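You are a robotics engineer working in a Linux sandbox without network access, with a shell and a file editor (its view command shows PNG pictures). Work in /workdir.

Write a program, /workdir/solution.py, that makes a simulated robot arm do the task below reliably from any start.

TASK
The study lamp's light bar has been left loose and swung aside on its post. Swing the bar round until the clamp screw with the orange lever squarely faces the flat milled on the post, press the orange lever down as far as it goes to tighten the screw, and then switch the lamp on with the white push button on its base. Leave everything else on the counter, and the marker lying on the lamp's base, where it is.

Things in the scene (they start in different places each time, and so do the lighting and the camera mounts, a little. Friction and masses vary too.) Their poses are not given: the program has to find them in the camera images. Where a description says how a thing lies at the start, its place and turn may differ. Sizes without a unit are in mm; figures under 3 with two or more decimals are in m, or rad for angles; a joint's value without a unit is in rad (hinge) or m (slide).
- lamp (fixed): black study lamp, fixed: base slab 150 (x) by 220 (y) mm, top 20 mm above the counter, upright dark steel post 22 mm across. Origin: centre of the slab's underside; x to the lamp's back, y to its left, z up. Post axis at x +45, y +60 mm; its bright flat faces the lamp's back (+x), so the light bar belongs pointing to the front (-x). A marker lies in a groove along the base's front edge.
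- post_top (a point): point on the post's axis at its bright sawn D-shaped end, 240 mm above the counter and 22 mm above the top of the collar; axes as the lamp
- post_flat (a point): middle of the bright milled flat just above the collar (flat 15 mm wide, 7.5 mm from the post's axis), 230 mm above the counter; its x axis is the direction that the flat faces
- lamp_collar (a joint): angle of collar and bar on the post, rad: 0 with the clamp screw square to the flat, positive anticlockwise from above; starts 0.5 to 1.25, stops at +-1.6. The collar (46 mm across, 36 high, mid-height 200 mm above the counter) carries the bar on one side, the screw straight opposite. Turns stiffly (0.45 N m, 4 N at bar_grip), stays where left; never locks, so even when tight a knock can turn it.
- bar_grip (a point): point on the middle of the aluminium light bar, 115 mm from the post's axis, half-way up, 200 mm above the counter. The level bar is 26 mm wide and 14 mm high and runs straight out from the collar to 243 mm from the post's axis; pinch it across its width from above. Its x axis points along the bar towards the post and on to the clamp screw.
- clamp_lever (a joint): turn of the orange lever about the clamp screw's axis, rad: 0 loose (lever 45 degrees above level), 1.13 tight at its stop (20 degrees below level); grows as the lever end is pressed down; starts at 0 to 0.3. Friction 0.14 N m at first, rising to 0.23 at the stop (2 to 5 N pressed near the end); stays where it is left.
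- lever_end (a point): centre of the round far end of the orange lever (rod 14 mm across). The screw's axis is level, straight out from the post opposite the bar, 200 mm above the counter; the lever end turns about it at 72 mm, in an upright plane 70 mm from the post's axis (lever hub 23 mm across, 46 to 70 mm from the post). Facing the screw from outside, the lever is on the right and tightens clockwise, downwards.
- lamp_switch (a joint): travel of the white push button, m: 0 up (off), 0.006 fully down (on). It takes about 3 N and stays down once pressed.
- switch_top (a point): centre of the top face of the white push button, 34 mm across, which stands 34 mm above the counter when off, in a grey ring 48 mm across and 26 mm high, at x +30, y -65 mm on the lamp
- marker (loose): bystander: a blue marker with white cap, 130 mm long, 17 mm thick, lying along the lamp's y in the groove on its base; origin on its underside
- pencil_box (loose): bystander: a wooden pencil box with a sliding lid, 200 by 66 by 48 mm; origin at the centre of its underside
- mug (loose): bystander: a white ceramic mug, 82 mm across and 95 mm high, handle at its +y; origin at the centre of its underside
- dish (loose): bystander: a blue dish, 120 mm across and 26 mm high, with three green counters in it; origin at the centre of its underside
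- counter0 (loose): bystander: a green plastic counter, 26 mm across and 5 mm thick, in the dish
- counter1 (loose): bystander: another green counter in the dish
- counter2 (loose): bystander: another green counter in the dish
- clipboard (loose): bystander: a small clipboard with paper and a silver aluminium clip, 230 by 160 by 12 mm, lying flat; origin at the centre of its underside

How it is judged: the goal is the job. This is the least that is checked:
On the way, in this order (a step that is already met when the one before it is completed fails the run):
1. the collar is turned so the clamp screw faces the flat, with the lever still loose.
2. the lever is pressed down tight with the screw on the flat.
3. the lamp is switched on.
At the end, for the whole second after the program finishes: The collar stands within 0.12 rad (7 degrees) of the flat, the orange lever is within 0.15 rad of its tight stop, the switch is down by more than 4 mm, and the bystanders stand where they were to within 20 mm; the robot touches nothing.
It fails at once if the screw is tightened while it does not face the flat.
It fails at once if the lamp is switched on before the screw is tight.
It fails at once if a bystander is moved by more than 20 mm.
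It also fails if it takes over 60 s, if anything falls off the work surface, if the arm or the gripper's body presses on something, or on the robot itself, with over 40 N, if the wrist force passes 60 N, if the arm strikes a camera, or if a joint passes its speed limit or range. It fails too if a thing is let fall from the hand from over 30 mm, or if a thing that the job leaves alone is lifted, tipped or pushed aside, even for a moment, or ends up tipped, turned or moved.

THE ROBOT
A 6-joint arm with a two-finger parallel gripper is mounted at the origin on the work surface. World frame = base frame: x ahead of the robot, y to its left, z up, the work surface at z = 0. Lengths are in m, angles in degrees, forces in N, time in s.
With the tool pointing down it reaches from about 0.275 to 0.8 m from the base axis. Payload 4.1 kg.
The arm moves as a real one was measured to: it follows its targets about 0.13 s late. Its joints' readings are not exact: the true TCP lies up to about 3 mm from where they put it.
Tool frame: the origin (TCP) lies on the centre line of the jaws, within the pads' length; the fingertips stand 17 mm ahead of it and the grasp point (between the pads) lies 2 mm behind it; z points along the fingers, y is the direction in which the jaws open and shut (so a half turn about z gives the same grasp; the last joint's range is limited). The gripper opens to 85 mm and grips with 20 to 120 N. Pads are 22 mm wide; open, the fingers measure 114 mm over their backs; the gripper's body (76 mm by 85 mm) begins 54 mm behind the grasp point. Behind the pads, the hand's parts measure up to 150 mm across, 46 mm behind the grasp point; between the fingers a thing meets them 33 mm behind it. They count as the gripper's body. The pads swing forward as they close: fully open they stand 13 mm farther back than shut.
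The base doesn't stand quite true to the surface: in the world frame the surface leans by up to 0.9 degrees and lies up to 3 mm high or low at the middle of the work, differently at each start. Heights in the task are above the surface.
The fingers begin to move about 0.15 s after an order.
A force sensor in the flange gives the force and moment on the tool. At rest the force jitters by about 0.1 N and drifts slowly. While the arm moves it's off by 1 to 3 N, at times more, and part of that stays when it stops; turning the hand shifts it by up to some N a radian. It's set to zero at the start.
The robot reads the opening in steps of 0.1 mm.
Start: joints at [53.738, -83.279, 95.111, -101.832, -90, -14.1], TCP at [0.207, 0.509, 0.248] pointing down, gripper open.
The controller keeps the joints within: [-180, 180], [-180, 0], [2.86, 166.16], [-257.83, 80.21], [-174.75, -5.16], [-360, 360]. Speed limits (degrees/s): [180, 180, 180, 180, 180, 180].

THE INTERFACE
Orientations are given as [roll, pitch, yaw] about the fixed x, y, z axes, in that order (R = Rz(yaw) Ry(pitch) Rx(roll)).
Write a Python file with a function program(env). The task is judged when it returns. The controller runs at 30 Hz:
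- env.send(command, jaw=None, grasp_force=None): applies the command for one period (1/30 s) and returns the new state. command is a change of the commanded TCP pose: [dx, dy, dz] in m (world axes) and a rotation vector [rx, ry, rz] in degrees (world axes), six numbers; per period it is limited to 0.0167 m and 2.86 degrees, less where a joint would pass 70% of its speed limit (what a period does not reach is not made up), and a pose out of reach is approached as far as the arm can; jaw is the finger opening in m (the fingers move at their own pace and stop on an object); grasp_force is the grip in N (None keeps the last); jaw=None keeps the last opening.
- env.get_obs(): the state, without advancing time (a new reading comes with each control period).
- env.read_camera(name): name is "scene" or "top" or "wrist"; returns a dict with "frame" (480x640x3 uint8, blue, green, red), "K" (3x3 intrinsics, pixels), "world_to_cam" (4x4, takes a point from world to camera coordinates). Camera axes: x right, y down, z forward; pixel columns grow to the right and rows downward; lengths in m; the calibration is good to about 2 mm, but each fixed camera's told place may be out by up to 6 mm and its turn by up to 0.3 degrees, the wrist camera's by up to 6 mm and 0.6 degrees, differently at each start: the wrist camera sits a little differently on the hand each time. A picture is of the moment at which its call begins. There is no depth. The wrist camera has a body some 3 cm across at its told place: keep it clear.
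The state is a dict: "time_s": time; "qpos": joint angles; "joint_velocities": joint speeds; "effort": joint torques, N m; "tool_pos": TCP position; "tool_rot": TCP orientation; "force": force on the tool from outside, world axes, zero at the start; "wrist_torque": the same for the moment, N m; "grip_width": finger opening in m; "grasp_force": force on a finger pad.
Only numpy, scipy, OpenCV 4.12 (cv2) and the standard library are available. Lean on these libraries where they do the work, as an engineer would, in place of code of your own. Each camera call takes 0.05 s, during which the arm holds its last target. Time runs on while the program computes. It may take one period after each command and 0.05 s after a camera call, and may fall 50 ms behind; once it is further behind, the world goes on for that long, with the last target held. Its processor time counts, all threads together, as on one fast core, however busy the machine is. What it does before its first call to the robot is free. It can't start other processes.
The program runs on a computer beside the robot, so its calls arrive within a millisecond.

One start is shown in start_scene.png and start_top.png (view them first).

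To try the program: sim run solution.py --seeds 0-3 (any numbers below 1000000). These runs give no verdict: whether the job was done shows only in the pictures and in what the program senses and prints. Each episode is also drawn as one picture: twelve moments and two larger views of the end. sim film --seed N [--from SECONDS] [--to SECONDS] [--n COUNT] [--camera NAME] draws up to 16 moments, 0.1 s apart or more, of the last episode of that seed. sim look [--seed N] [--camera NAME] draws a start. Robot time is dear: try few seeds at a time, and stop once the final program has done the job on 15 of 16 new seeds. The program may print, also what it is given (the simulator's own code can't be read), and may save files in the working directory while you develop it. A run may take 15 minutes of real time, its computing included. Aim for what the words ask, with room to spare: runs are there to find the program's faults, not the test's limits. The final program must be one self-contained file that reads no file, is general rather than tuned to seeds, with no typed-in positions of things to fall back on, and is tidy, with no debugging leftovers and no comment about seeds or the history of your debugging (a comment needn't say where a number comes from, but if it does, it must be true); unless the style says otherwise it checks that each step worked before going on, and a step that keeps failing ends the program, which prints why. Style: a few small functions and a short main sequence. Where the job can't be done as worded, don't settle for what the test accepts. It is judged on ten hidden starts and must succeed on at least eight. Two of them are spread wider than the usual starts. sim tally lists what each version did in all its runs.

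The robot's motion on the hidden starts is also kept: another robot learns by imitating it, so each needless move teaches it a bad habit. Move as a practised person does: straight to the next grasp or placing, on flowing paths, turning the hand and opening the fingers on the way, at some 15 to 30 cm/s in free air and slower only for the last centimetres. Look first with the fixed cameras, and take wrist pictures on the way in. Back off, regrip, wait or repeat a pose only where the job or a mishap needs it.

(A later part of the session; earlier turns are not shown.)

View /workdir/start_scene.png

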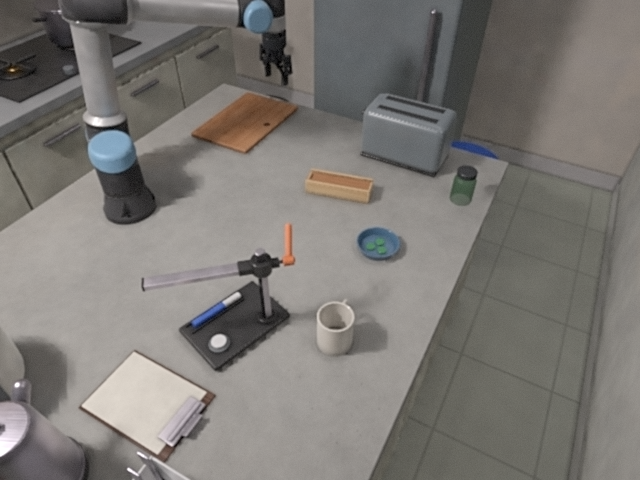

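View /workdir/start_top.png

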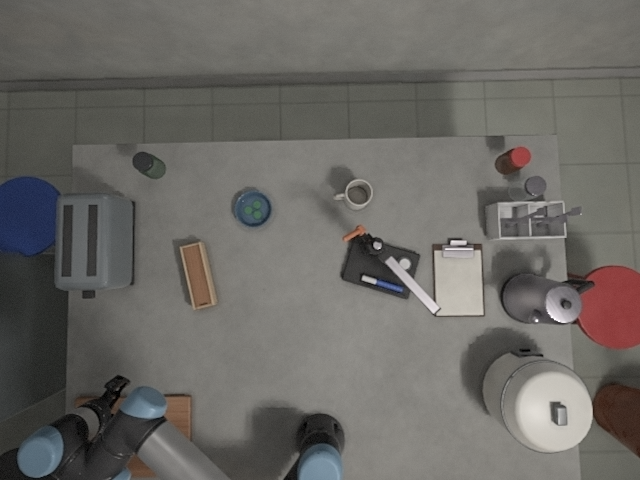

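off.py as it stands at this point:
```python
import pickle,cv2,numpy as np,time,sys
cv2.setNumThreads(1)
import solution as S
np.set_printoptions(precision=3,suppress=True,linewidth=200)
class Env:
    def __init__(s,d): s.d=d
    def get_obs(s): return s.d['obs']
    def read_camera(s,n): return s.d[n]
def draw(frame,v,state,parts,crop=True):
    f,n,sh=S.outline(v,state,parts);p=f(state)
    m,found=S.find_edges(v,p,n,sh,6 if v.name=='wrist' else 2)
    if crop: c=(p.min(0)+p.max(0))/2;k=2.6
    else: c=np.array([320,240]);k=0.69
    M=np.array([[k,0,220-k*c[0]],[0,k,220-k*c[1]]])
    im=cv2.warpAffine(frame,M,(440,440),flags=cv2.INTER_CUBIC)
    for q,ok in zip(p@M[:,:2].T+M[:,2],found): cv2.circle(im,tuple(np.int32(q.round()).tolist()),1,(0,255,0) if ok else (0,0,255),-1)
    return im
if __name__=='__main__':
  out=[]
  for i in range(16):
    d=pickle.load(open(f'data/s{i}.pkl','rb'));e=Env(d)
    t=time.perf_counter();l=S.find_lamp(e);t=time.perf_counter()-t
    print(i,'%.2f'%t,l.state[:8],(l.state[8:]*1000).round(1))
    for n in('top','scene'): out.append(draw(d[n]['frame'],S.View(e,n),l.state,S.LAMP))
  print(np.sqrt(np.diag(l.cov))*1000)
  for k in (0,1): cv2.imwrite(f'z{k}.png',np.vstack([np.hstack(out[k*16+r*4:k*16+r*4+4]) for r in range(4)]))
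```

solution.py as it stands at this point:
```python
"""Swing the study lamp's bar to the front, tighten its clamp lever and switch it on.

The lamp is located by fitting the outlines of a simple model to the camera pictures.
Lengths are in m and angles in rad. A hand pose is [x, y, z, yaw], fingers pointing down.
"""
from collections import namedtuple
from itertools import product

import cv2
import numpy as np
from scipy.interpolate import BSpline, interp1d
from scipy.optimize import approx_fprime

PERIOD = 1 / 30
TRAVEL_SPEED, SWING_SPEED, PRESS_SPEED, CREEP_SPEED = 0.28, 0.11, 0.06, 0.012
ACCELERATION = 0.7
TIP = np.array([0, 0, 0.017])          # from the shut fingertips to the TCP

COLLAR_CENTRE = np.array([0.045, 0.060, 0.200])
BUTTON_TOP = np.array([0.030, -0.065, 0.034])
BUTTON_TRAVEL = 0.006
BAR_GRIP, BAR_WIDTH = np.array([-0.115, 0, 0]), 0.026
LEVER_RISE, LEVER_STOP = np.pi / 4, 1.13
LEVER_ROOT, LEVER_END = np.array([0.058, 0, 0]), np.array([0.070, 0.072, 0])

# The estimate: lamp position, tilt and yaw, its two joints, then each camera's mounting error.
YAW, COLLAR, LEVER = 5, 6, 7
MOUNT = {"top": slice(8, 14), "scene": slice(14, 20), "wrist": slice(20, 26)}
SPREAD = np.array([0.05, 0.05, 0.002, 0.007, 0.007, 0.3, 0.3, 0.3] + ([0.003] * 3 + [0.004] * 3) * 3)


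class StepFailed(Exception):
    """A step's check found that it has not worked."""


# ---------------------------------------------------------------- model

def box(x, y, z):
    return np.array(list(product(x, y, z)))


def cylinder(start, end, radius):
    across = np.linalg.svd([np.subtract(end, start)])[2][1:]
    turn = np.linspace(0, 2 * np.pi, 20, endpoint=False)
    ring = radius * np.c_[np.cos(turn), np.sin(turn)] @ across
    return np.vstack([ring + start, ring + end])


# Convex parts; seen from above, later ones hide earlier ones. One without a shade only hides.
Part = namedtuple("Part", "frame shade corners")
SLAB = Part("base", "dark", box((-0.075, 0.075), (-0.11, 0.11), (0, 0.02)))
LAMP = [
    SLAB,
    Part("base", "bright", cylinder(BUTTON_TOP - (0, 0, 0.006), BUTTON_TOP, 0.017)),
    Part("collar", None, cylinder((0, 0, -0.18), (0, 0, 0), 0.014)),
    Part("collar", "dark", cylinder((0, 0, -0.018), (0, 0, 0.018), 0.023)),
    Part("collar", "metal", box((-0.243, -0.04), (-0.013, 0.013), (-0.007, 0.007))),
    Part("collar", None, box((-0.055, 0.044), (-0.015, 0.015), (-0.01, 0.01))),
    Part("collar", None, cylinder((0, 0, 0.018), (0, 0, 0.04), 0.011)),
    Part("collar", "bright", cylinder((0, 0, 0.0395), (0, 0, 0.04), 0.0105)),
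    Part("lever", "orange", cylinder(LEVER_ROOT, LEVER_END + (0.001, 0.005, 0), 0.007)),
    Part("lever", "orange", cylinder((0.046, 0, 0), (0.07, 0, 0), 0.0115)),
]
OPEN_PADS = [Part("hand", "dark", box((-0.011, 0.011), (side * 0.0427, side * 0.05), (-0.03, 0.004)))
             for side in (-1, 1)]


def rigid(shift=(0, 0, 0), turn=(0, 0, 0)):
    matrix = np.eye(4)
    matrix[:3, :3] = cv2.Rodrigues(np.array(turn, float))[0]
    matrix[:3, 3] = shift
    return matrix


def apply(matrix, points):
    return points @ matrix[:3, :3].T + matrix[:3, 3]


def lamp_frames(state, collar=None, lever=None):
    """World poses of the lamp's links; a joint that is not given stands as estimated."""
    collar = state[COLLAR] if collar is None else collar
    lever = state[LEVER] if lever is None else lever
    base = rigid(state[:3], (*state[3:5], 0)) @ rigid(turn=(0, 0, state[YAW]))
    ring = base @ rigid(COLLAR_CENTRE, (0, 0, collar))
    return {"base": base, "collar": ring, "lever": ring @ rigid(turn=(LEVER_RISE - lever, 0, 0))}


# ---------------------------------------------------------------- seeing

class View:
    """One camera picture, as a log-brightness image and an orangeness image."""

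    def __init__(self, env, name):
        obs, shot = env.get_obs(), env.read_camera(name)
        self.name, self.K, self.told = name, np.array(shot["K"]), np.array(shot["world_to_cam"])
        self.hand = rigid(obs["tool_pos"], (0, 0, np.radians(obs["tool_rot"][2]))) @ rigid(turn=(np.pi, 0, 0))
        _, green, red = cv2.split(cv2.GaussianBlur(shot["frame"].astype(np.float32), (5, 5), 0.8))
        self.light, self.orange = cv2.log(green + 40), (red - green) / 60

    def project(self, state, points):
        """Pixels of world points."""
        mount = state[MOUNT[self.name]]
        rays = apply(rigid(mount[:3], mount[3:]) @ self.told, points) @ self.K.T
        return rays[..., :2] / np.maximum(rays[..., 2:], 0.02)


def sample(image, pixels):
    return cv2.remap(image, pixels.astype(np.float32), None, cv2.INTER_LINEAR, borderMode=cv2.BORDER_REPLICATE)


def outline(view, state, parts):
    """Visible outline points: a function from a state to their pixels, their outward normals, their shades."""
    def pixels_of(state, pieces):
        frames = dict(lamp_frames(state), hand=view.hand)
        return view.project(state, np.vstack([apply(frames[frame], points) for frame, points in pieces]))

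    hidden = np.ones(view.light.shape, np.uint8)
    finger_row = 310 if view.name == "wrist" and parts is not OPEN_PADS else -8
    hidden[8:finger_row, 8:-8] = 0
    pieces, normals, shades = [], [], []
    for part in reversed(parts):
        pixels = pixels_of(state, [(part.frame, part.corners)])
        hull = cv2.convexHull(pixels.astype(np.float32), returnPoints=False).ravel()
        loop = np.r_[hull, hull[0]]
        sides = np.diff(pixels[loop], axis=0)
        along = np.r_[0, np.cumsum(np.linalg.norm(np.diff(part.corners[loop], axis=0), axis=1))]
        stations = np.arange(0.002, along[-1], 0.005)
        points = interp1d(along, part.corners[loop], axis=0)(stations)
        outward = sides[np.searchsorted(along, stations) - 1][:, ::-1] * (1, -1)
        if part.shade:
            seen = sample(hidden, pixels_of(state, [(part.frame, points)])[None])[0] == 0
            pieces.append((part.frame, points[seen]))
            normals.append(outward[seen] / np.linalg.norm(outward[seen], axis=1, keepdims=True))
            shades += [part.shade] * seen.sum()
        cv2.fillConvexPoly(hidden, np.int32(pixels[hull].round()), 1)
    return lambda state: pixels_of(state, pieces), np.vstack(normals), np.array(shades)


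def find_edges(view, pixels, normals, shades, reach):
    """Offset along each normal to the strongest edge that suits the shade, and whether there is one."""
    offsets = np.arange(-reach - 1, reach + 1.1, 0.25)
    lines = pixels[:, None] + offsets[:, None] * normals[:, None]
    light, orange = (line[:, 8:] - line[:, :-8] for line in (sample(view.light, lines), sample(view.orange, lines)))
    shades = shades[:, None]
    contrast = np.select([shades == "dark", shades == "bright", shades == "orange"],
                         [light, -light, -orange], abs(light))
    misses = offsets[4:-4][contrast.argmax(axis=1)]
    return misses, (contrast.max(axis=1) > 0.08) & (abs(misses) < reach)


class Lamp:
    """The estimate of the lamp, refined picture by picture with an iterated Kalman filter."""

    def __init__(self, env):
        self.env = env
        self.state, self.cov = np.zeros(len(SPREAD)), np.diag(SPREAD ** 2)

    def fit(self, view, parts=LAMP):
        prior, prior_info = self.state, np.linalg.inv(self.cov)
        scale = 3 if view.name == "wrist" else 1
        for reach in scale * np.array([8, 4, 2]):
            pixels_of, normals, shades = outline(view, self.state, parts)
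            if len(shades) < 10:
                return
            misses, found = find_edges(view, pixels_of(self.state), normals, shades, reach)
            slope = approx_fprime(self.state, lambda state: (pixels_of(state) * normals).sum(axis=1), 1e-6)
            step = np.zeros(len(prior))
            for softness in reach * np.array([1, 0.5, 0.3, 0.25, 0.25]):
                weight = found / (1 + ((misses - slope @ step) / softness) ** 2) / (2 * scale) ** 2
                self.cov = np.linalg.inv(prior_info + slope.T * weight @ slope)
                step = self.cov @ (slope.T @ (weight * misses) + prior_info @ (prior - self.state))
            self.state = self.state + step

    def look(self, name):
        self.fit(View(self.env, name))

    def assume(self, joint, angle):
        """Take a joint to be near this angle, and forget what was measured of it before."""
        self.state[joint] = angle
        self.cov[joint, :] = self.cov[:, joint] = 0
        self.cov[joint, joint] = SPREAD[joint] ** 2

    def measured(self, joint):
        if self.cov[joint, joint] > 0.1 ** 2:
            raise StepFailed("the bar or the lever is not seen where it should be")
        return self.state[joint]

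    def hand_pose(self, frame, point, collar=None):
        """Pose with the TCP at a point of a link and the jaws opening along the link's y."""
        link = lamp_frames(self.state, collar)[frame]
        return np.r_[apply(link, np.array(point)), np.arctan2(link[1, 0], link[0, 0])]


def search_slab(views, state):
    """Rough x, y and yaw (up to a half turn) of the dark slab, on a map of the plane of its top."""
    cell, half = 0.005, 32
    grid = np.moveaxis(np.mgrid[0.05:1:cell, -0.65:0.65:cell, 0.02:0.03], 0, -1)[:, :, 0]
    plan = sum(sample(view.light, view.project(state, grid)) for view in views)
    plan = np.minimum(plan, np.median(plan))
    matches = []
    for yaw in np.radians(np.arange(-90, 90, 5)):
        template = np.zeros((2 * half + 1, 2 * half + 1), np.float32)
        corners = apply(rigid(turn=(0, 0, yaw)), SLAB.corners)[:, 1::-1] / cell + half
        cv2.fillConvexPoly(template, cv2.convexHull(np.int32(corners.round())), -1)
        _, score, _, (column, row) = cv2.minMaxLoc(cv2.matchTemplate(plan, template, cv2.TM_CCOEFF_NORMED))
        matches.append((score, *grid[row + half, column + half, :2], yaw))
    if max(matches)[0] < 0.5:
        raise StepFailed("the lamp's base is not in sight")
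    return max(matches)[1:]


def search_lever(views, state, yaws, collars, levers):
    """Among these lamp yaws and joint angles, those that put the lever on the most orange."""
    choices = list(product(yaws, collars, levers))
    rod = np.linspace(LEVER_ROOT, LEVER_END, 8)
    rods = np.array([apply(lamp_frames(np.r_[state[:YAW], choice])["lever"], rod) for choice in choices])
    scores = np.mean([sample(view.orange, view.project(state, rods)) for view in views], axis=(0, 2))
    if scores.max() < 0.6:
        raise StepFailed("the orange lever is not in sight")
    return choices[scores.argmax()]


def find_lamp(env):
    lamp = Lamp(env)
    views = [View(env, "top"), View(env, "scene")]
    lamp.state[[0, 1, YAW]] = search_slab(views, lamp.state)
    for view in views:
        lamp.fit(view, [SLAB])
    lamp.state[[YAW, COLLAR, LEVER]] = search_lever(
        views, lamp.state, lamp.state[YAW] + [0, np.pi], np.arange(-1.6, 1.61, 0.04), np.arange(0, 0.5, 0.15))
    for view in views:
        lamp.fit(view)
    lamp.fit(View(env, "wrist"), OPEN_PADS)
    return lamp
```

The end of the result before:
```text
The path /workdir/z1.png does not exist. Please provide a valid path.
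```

```bash
cd /workdir; sed -i 's/if scores.max() < 0.6:/print("score",scores.max())\n    if scores.max() < 0.3:/' solution.py; OMP_NUM_THREADS=1 python3 off.py | cut -c1-90 | paste - -
```

View /workdir/z0.png

View /workdir/z1.png

```text
score 0.8532875	0 0.30 [ 0.553 -0.104 -0.     0.004  0.001 -0.344  1.136  0.143] [ 2.  -2.3 -0.5  4.5  1.6
score 0.8810658	1 0.30 [ 0.565  0.158 -0.002 -0.001  0.001  0.531  0.624  0.296] [ 1.3 -0.1  1.   0.7  1.5
score 0.93653524	2 0.29 [ 0.549  0.026 -0.001  0.003 -0.002 -0.147  0.976  0.333] [ 2.  -1.8  1.5  3.7  2.9
score 0.8875974	3 0.30 [ 0.555 -0.02  -0.     0.001 -0.006  0.406  0.58   0.471] [ 0.5  0.3 -0.2 -0.1  1.1
score 1.0290793	4 0.25 [ 0.595  0.049  0.     0.003  0.006 -0.434  0.968 -0.022] [ 2.  -1.  -1.5  1.3  3. 
score 0.96605396	5 0.31 [ 0.537  0.104 -0.     0.003 -0.006 -0.23   0.554  0.088] [ 0.5 -0.3  0.1  0.6 -0.3
score 0.89784116	6 0.33 [ 0.487  0.042 -0.     0.001  0.004 -0.259  1.254  0.076] [ 2.2 -1.2  0.1  0.5  3.9
score 0.7735435	7 0.34 [ 0.481  0.153 -0.002 -0.001  0.001  0.028  0.742  0.29 ] [ 2.4 -0.6  2.3  1.6  3.7
score 0.80490893	8 0.33 [ 0.632  0.122 -0.001  0.001  0.002  0.649  1.162  0.157] [ 1.2  0.5  0.2  0.2  1.3
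score 1.0011306	9 0.33 [ 0.621 -0.156 -0.001  0.005  0.005  0.396  1.046  0.266] [ 1.6 -2.5 -1.1  3.7  2.6
score 0.9746251	10 0.31 [ 0.546 -0.086 -0.001  0.004  0.007 -0.214  0.908 -0.151] [ 2.5 -0.5 -0.8  0.3  3.
score 1.054462	11 0.31 [ 0.497  0.083 -0.002  0.003 -0.004  0.024  0.625  0.399] [ 0.7 -0.4  1.2  0.6  0.
score 0.51966685	12 0.22 [ 0.483 -0.009 -0.001  0.005 -0.006 -0.159  0.865 -0.087] [ 1.4  1.   0.9 -1.6  2.
score 0.7792689	13 0.21 [ 0.487  0.187 -0.001  0.001  0.001  0.448  1.057  0.159] [ 1.3 -1.6 -0.2  2.7  2.
score 0.8875097	14 0.27 [ 0.474 -0.121 -0.     0.001 -0.009 -0.176  0.979  0.106] [ 0.5 -0.1  0.8  0.7  0.
score 0.89689815	15 0.26 [ 0.539  0.023  0.     0.001 -0.003 -0.024  1.035 -0.09 ] [ 0.7 -0.3 -1.3 -0.6 -0.
[ 4.236  4.18   1.87   5.571  4.961  8.369 11.156 61.353  2.805  2.761  2.793  3.093  3.08
```

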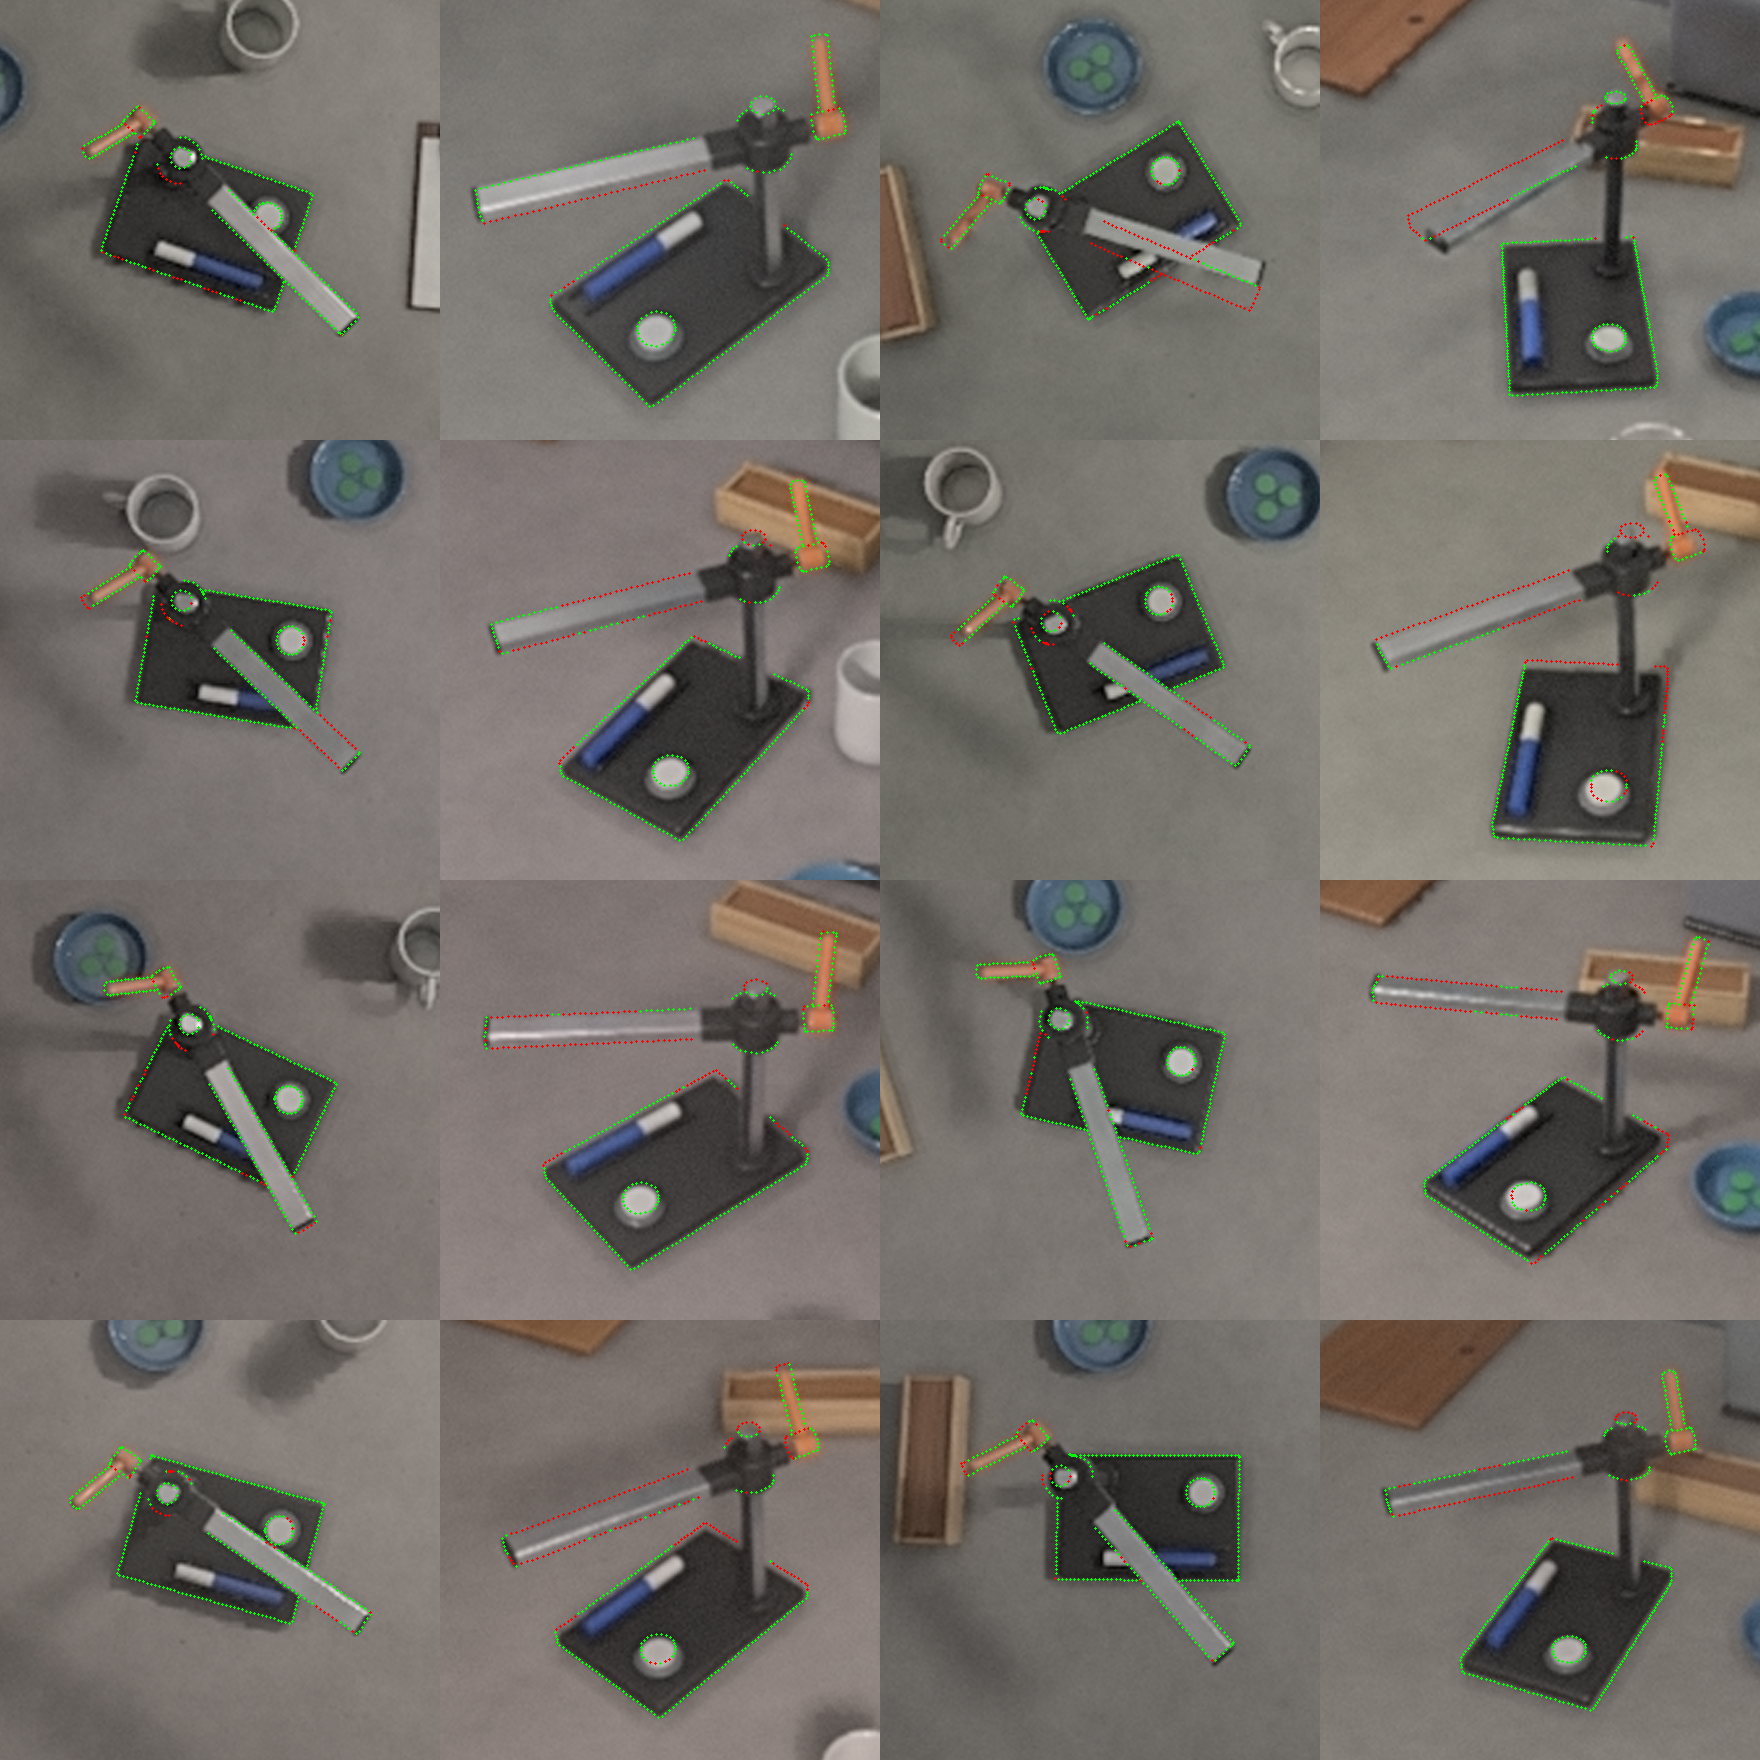

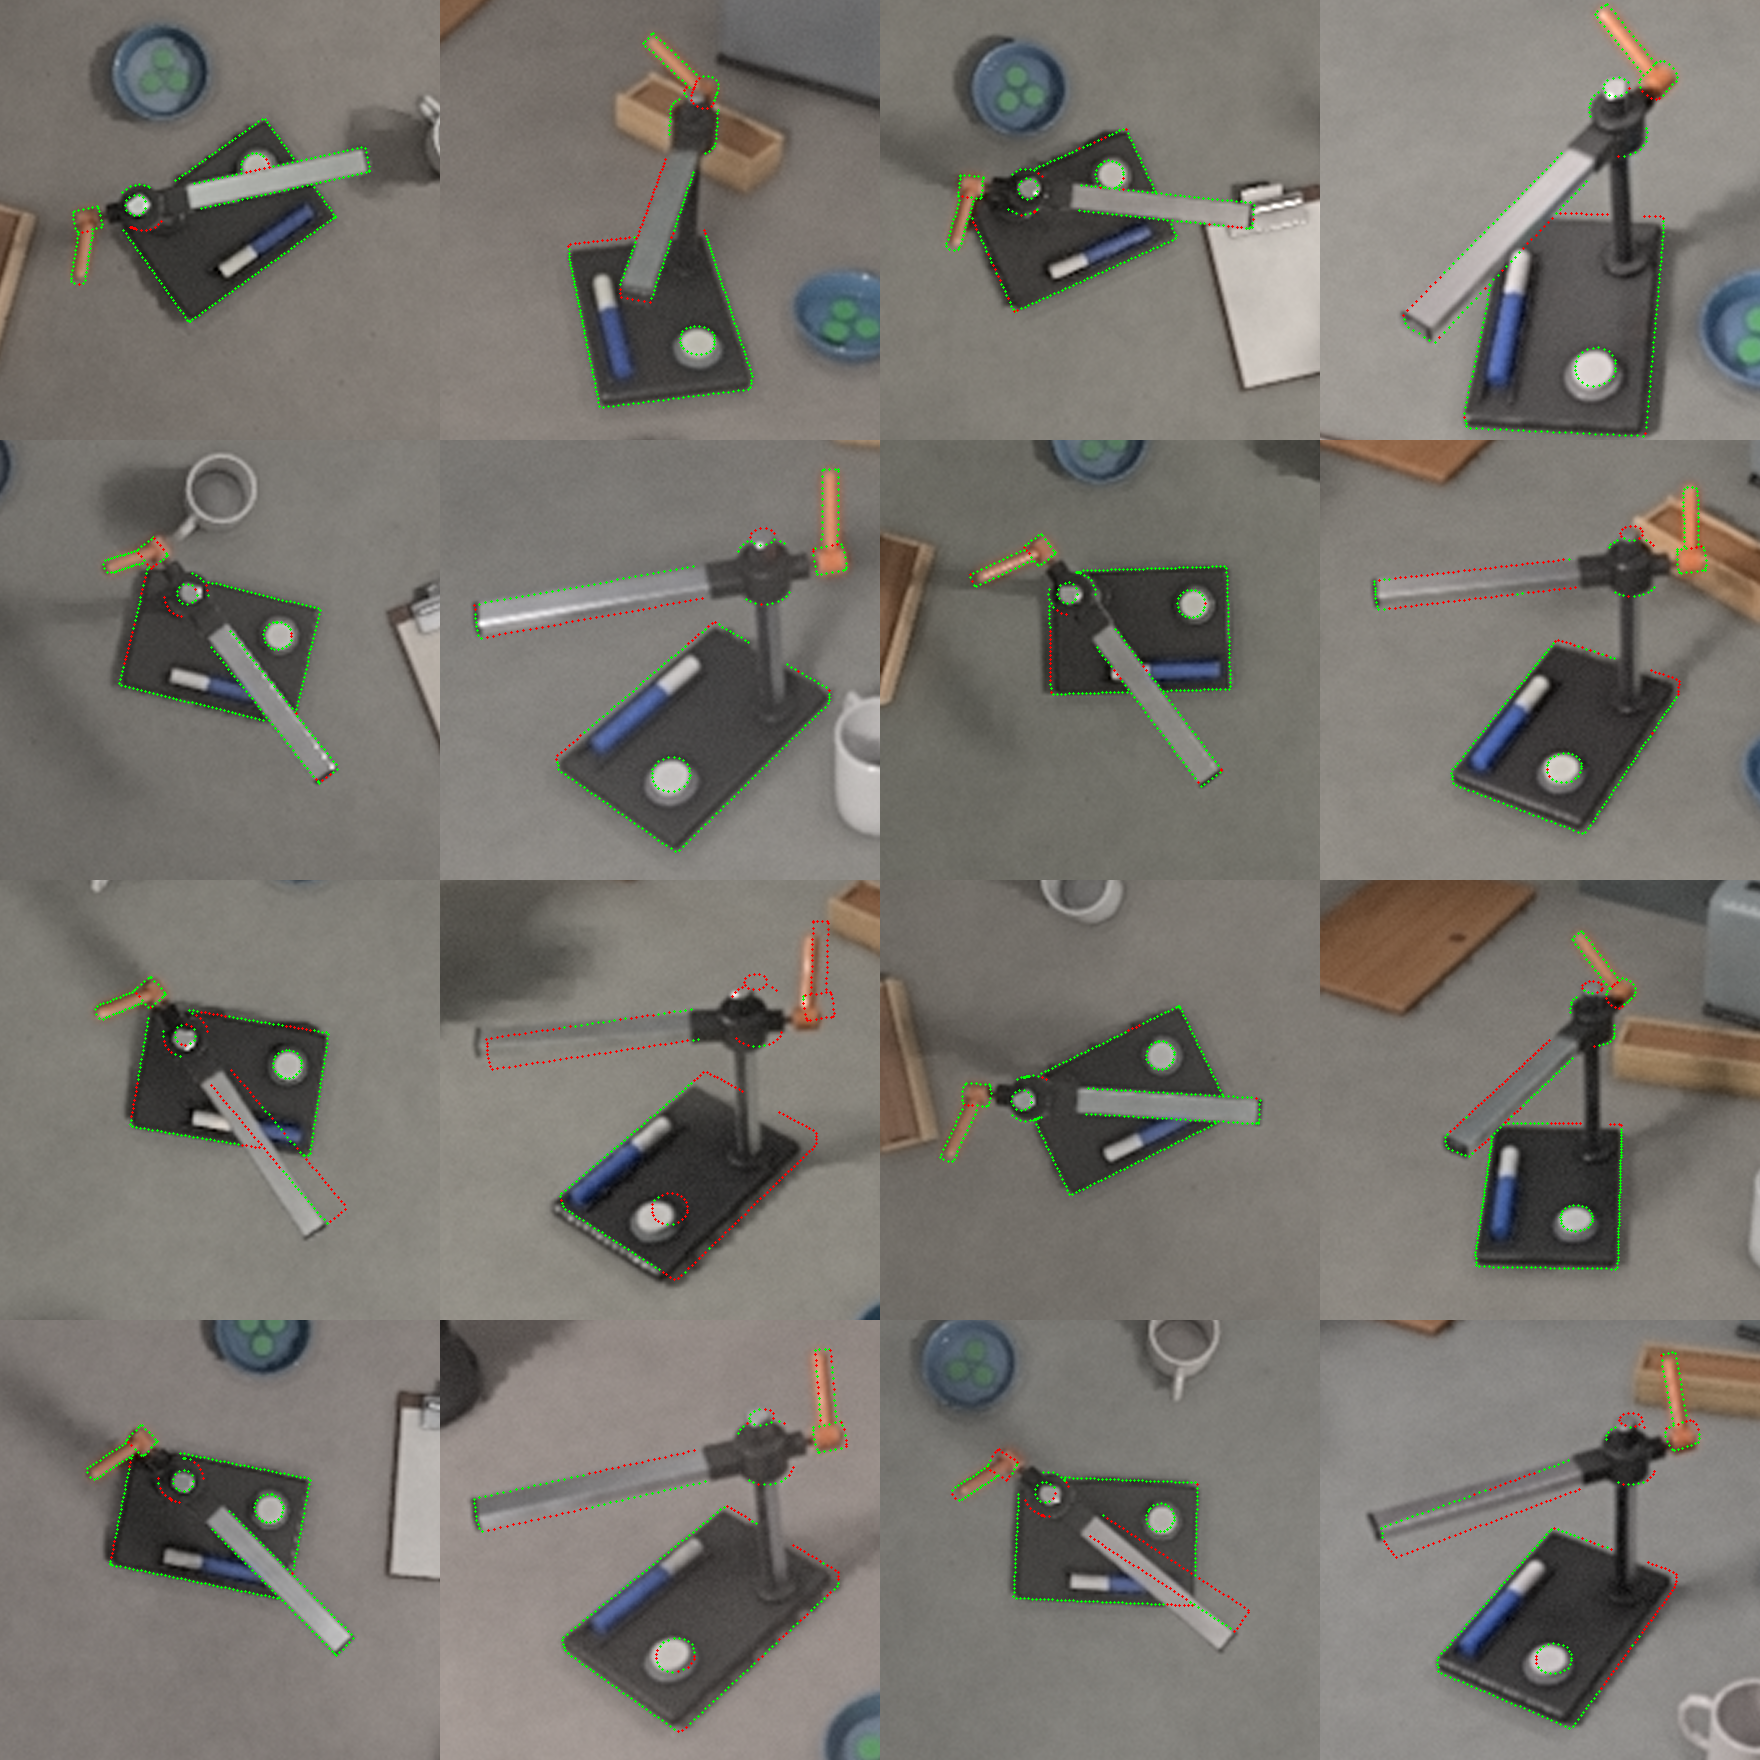

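```bash
cd /workdir; cat > ed.py <<'E'
s=open('solution.py').read()
def rep(a,b):
    global s
    assert s.count(a)==1,a
    s=s.replace(a,b)
rep('from scipy.optimize','from scipy.ndimage import minimum_filter1d\nfrom scipy.optimize')
rep('"metal"','"bright"')
rep('cv2.log(green + 40), (red - green) / 60','green / np.median(green[::8, ::8]), (red - green) / 60')
rep('a log-brightness','a brightness')
rep('BUTTON_TOP - (0, 0, 0.006), BUTTON_TOP','BUTTON_TOP - (0, 0, 0.002), BUTTON_TOP')
a=s.index('def find_edges');b=s.index('    def assume')
s=s[:a]+'''def find_edges(view, pixels, normals, shades, reach):
    """Offset along each normal to the best edge that suits the shade, and whether there is one."""
    offsets = np.arange(-reach - 1, reach + 1.1, 0.25)
    lines = pixels[:, None] + offsets[:, None] * normals[:, None]
    light, orange = sample(view.light, lines), sample(view.orange, lines)
    shades = shades[:, None]
    profile = np.select([shades == "dark", shades == "bright"], [np.minimum(light, 1.2), -light], -orange)
    level = np.where(shades == "orange", 1, minimum_filter1d(light, 33) + 0.3)
    contrast = (profile[:, 8:] - profile[:, :-8]) / level[:, 4:-4] / (1 + 0.5 * (offsets[4:-4] / reach) ** 2)
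    misses = offsets[4:-4][contrast.argmax(axis=1)]
    return misses, (contrast.max(axis=1) > 0.07) & (abs(misses) < reach)


def edge_equations(view, state, parts, reach):
    """How the outline moves with the state, and how far it is from the picture's edges, in units of the noise."""
    noise = EDGE_NOISE[view.name]
    pixels_of, normals, shades = outline(view, state, parts)
    if not len(shades):
        return np.zeros((0, len(state))), np.zeros(0)
    misses, found = find_edges(view, pixels_of(state), normals, shades, reach * noise)
    slope = approx_fprime(state, lambda state: (pixels_of(state) * normals).sum(axis=1), 1e-6)
    return np.atleast_2d(slope)[found] / noise, misses[found] / noise


def fit(views, parts, state, prior, prior_cov):
    """Robust iterated Kalman update from a first guess; returns the new state and covariance."""
    prior_info = np.linalg.inv(prior_cov)
    for reach in (4, 2.5, 2):
        slope, misses = map(np.concatenate, zip(*(edge_equations(view, state, parts, reach) for view in views)))
        step = np.zeros(len(state))
        for softness in reach * np.array([1, 0.5, 0.3, 0.2, 0.2]):
            weight = 1 / (1 + ((misses - slope @ step) / softness) ** 2)
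            cov = np.linalg.inv(prior_info + slope.T * weight @ slope)
            step = cov @ (slope.T @ (weight * misses) + prior_info @ (prior - state))
        state = state + step
    return state, cov


class Lamp:
    """The estimate of the lamp: found with the fixed cameras, then refined picture by picture."""

    def __init__(self, env):
        self.env = env
        views = [View(env, "top"), View(env, "scene")]
        prior, cov = np.zeros(len(SPREAD)), np.diag(SPREAD ** 2)
        prior[[0, 1, YAW]] = search_slab(views, prior)
        state, _ = fit(views, [SLAB], prior, prior, cov)
        state[ANGLES] = prior[ANGLES] = search_angles(views, state)
        self.state, self.cov = fit(views, LAMP, state, prior, cov)
        self.look("wrist", parts=OPEN_PADS)

    def look(self, *cameras, parts=LAMP):
        views = [View(self.env, name) for name in cameras]
        self.state, self.cov = fit(views, parts, self.state, self.state, self.cov)

'''+s[b:]
s=s[:s.index('def search_lever')]+'''def search_angles(views, state):
    """Rough yaw, collar and lever angles: those that put the lever on orange and the bar on a bright stripe."""
    def along(image, link, line):
        points = np.array([apply(pose[link], line) for pose in poses])
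        return np.hstack([sample(getattr(view, image), view.project(state, points)) for view in views])

    choices = list(product(state[YAW] + [0, np.pi], np.arange(-1.6, 1.61, 0.04), (0, 0.2, 0.4)))
    poses = [lamp_frames(np.r_[state[:YAW], choice]) for choice in choices]
    orange = along("orange", "lever", np.linspace(LEVER_ROOT, LEVER_END, 8)).mean(axis=1)
    left, middle, right = (along("light", "collar", np.linspace((-0.055, y, 0.005), (-0.235, y, 0.005), 20))
                           for y in (-0.018, 0, 0.018))
    best = np.argmax(orange + 2 * (middle - np.maximum(left, right)).mean(axis=1))
    if orange[best] < 0.4:
        raise StepFailed("the orange lever is not in sight")
    return choices[best]
'''
rep('YAW, COLLAR, LEVER = 5, 6, 7','ANGLES = YAW, COLLAR, LEVER = [5, 6, 7]')
rep('\n\n\nclass StepFailed','\nEDGE_NOISE = {"top": 1.75, "scene": 1.75, "wrist": 5}      # pixels\n\n\nclass StepFailed')
rep('[0.003] * 3 + [0.004] * 3) * 3','[0.003] * 3 + [0.0035] * 3) * 3')
open('solution.py','w').write(s)
E
python3 ed.py; sed -i 's/S.find_lamp/S.Lamp/; s/else 2)/else 3)/' off.py; OMP_NUM_THREADS=1 python3 off.py; python3 -c "
import cv2,numpy as np
cv2.imwrite('z.png',cv2.resize(np.hstack([cv2.imread('z0.png'),cv2.imread('z1.png')]),None,fx=.56,fy=.56,interpolation=cv2.INTER_AREA))"
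```

View /workdir/z.png

```text
0 0.37 [ 0.554 -0.105 -0.     0.005  0.001 -0.349  1.133  0.182] [ 2.2 -2.7 -0.5  3.7  1.2 -0.6 -1.4 -1.3  3.1  1.2 -1.6  0.6  2.   2.8 -1.2 -0.7  0.3 -0.4]
1 0.27 [ 0.567  0.156 -0.001 -0.005  0.004  0.521  0.737  0.104] [ 0.8 -0.6  1.8 -0.2  0.2 -0.8 -0.3  0.2  1.7 -3.2 -0.5  1.3 -3.5  2.1 -0.6 -0.5 -0.8  0.2]
2 0.32 [ 0.548  0.025 -0.001  0.005 -0.003 -0.143  0.971  0.235] [ 2.5 -2.2  0.9  3.5  2.9  0.4 -1.  -0.4  4.2  0.  -0.9 -1.   0.9  3.   0.2 -0.6  0.3  0. ]
3 0.27 [ 0.554 -0.02  -0.     0.001 -0.007  0.412  0.561  0.425] [ 1.5 -0.6  0.2  0.3  1.  -0.1  0.1 -0.8  1.5 -1.   1.4 -1.   0.4 -0.2 -2.5 -0.2 -0.1  0.1]
4 0.28 [ 0.595  0.048  0.     0.001  0.008 -0.433  0.964  0.018] [ 2.3 -1.3 -1.4  0.8  2.8 -0.1  0.  -0.8  2.8  1.1 -0.4  0.8  0.2 -1.6  1.2  0.3  0.2  0.1]
5 0.30 [ 0.535  0.105 -0.001  0.003 -0.007 -0.23   0.559 -0.005] [ 0.6 -0.6  0.3  1.3  0.2  1.  -0.3  0.6  1.8 -2.2 -0.4 -1.6  1.3 -4.3 -0.3  0.7  0.4  0.6]
6 0.31 [ 0.488  0.041 -0.    -0.005  0.008 -0.258  1.246  0.167] [ 3.  -1.5  0.2  0.1  3.1 -1.5 -0.1 -2.   2.6  0.6  0.4  1.8  1.9  0.8 -3.7 -0.4  0.1 -0.1]
7 0.31 [ 0.481  0.151 -0.002  0.     0.001  0.021  0.732  0.286] [ 3.1 -0.7  3.   1.5  3.1 -0.8  0.2 -1.8  2.7  0.6  0.5  1.2 -1.2  0.6 -1.6 -0.3 -0.4  0.3]
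8 0.32 [ 0.632  0.122 -0.001 -0.001  0.     0.65   1.161  0.126] [ 1.4  0.3  0.5 -0.3  1.2 -0.6  1.   1.2  2.7 -3.3  1.2  1.2 -1.8  1.1 -0.7 -0.3 -0.3  0.3]
9 0.31 [ 0.621 -0.157 -0.001  0.002  0.005  0.394  1.046  0.268] [ 1.6 -2.6 -0.8  3.3  2.4  0.7 -1.5  0.1  3.7  0.6 -2.7 -0.4  2.4  0.2 -1.8 -0.2  0.6  0.2]
10 0.30 [ 0.547 -0.088 -0.001  0.004  0.005 -0.225  0.908 -0.084] [ 2.8 -0.6 -0.5 -0.3  2.7 -0.6  0.6 -0.3  3.7 -0.1  1.6  0.6 -3.2  2.5  2.  -0.4 -0.5  0.3]
11 0.30 [ 0.496  0.082 -0.002 -0.001 -0.007  0.024  0.618  0.363] [ 0.9 -0.6  1.2  0.8  0.9  0.5 -0.3  1.1  2.8 -4.   0.5 -1.5  1.8  2.6  2.3 -0.4  0.6 -0. ]
Traceback (most recent call last):
  File "/workdir/off.py", line 22, in <module>
    t=time.perf_counter();l=S.Lamp(e);t=time.perf_counter()-t
                            ~~~~~~^^^
  File "/workdir/solution.py", line 188, in __init__
    state[ANGLES] = prior[ANGLES] = search_angles(views, state)
                                    ~~~~~~~~~~~~~^^^^^^^^^^^^^^
  File "/workdir/solution.py", line 244, in search_angles
    raise StepFailed("the orange lever is not in sight")
solution.StepFailed: the orange lever is not in sight
```

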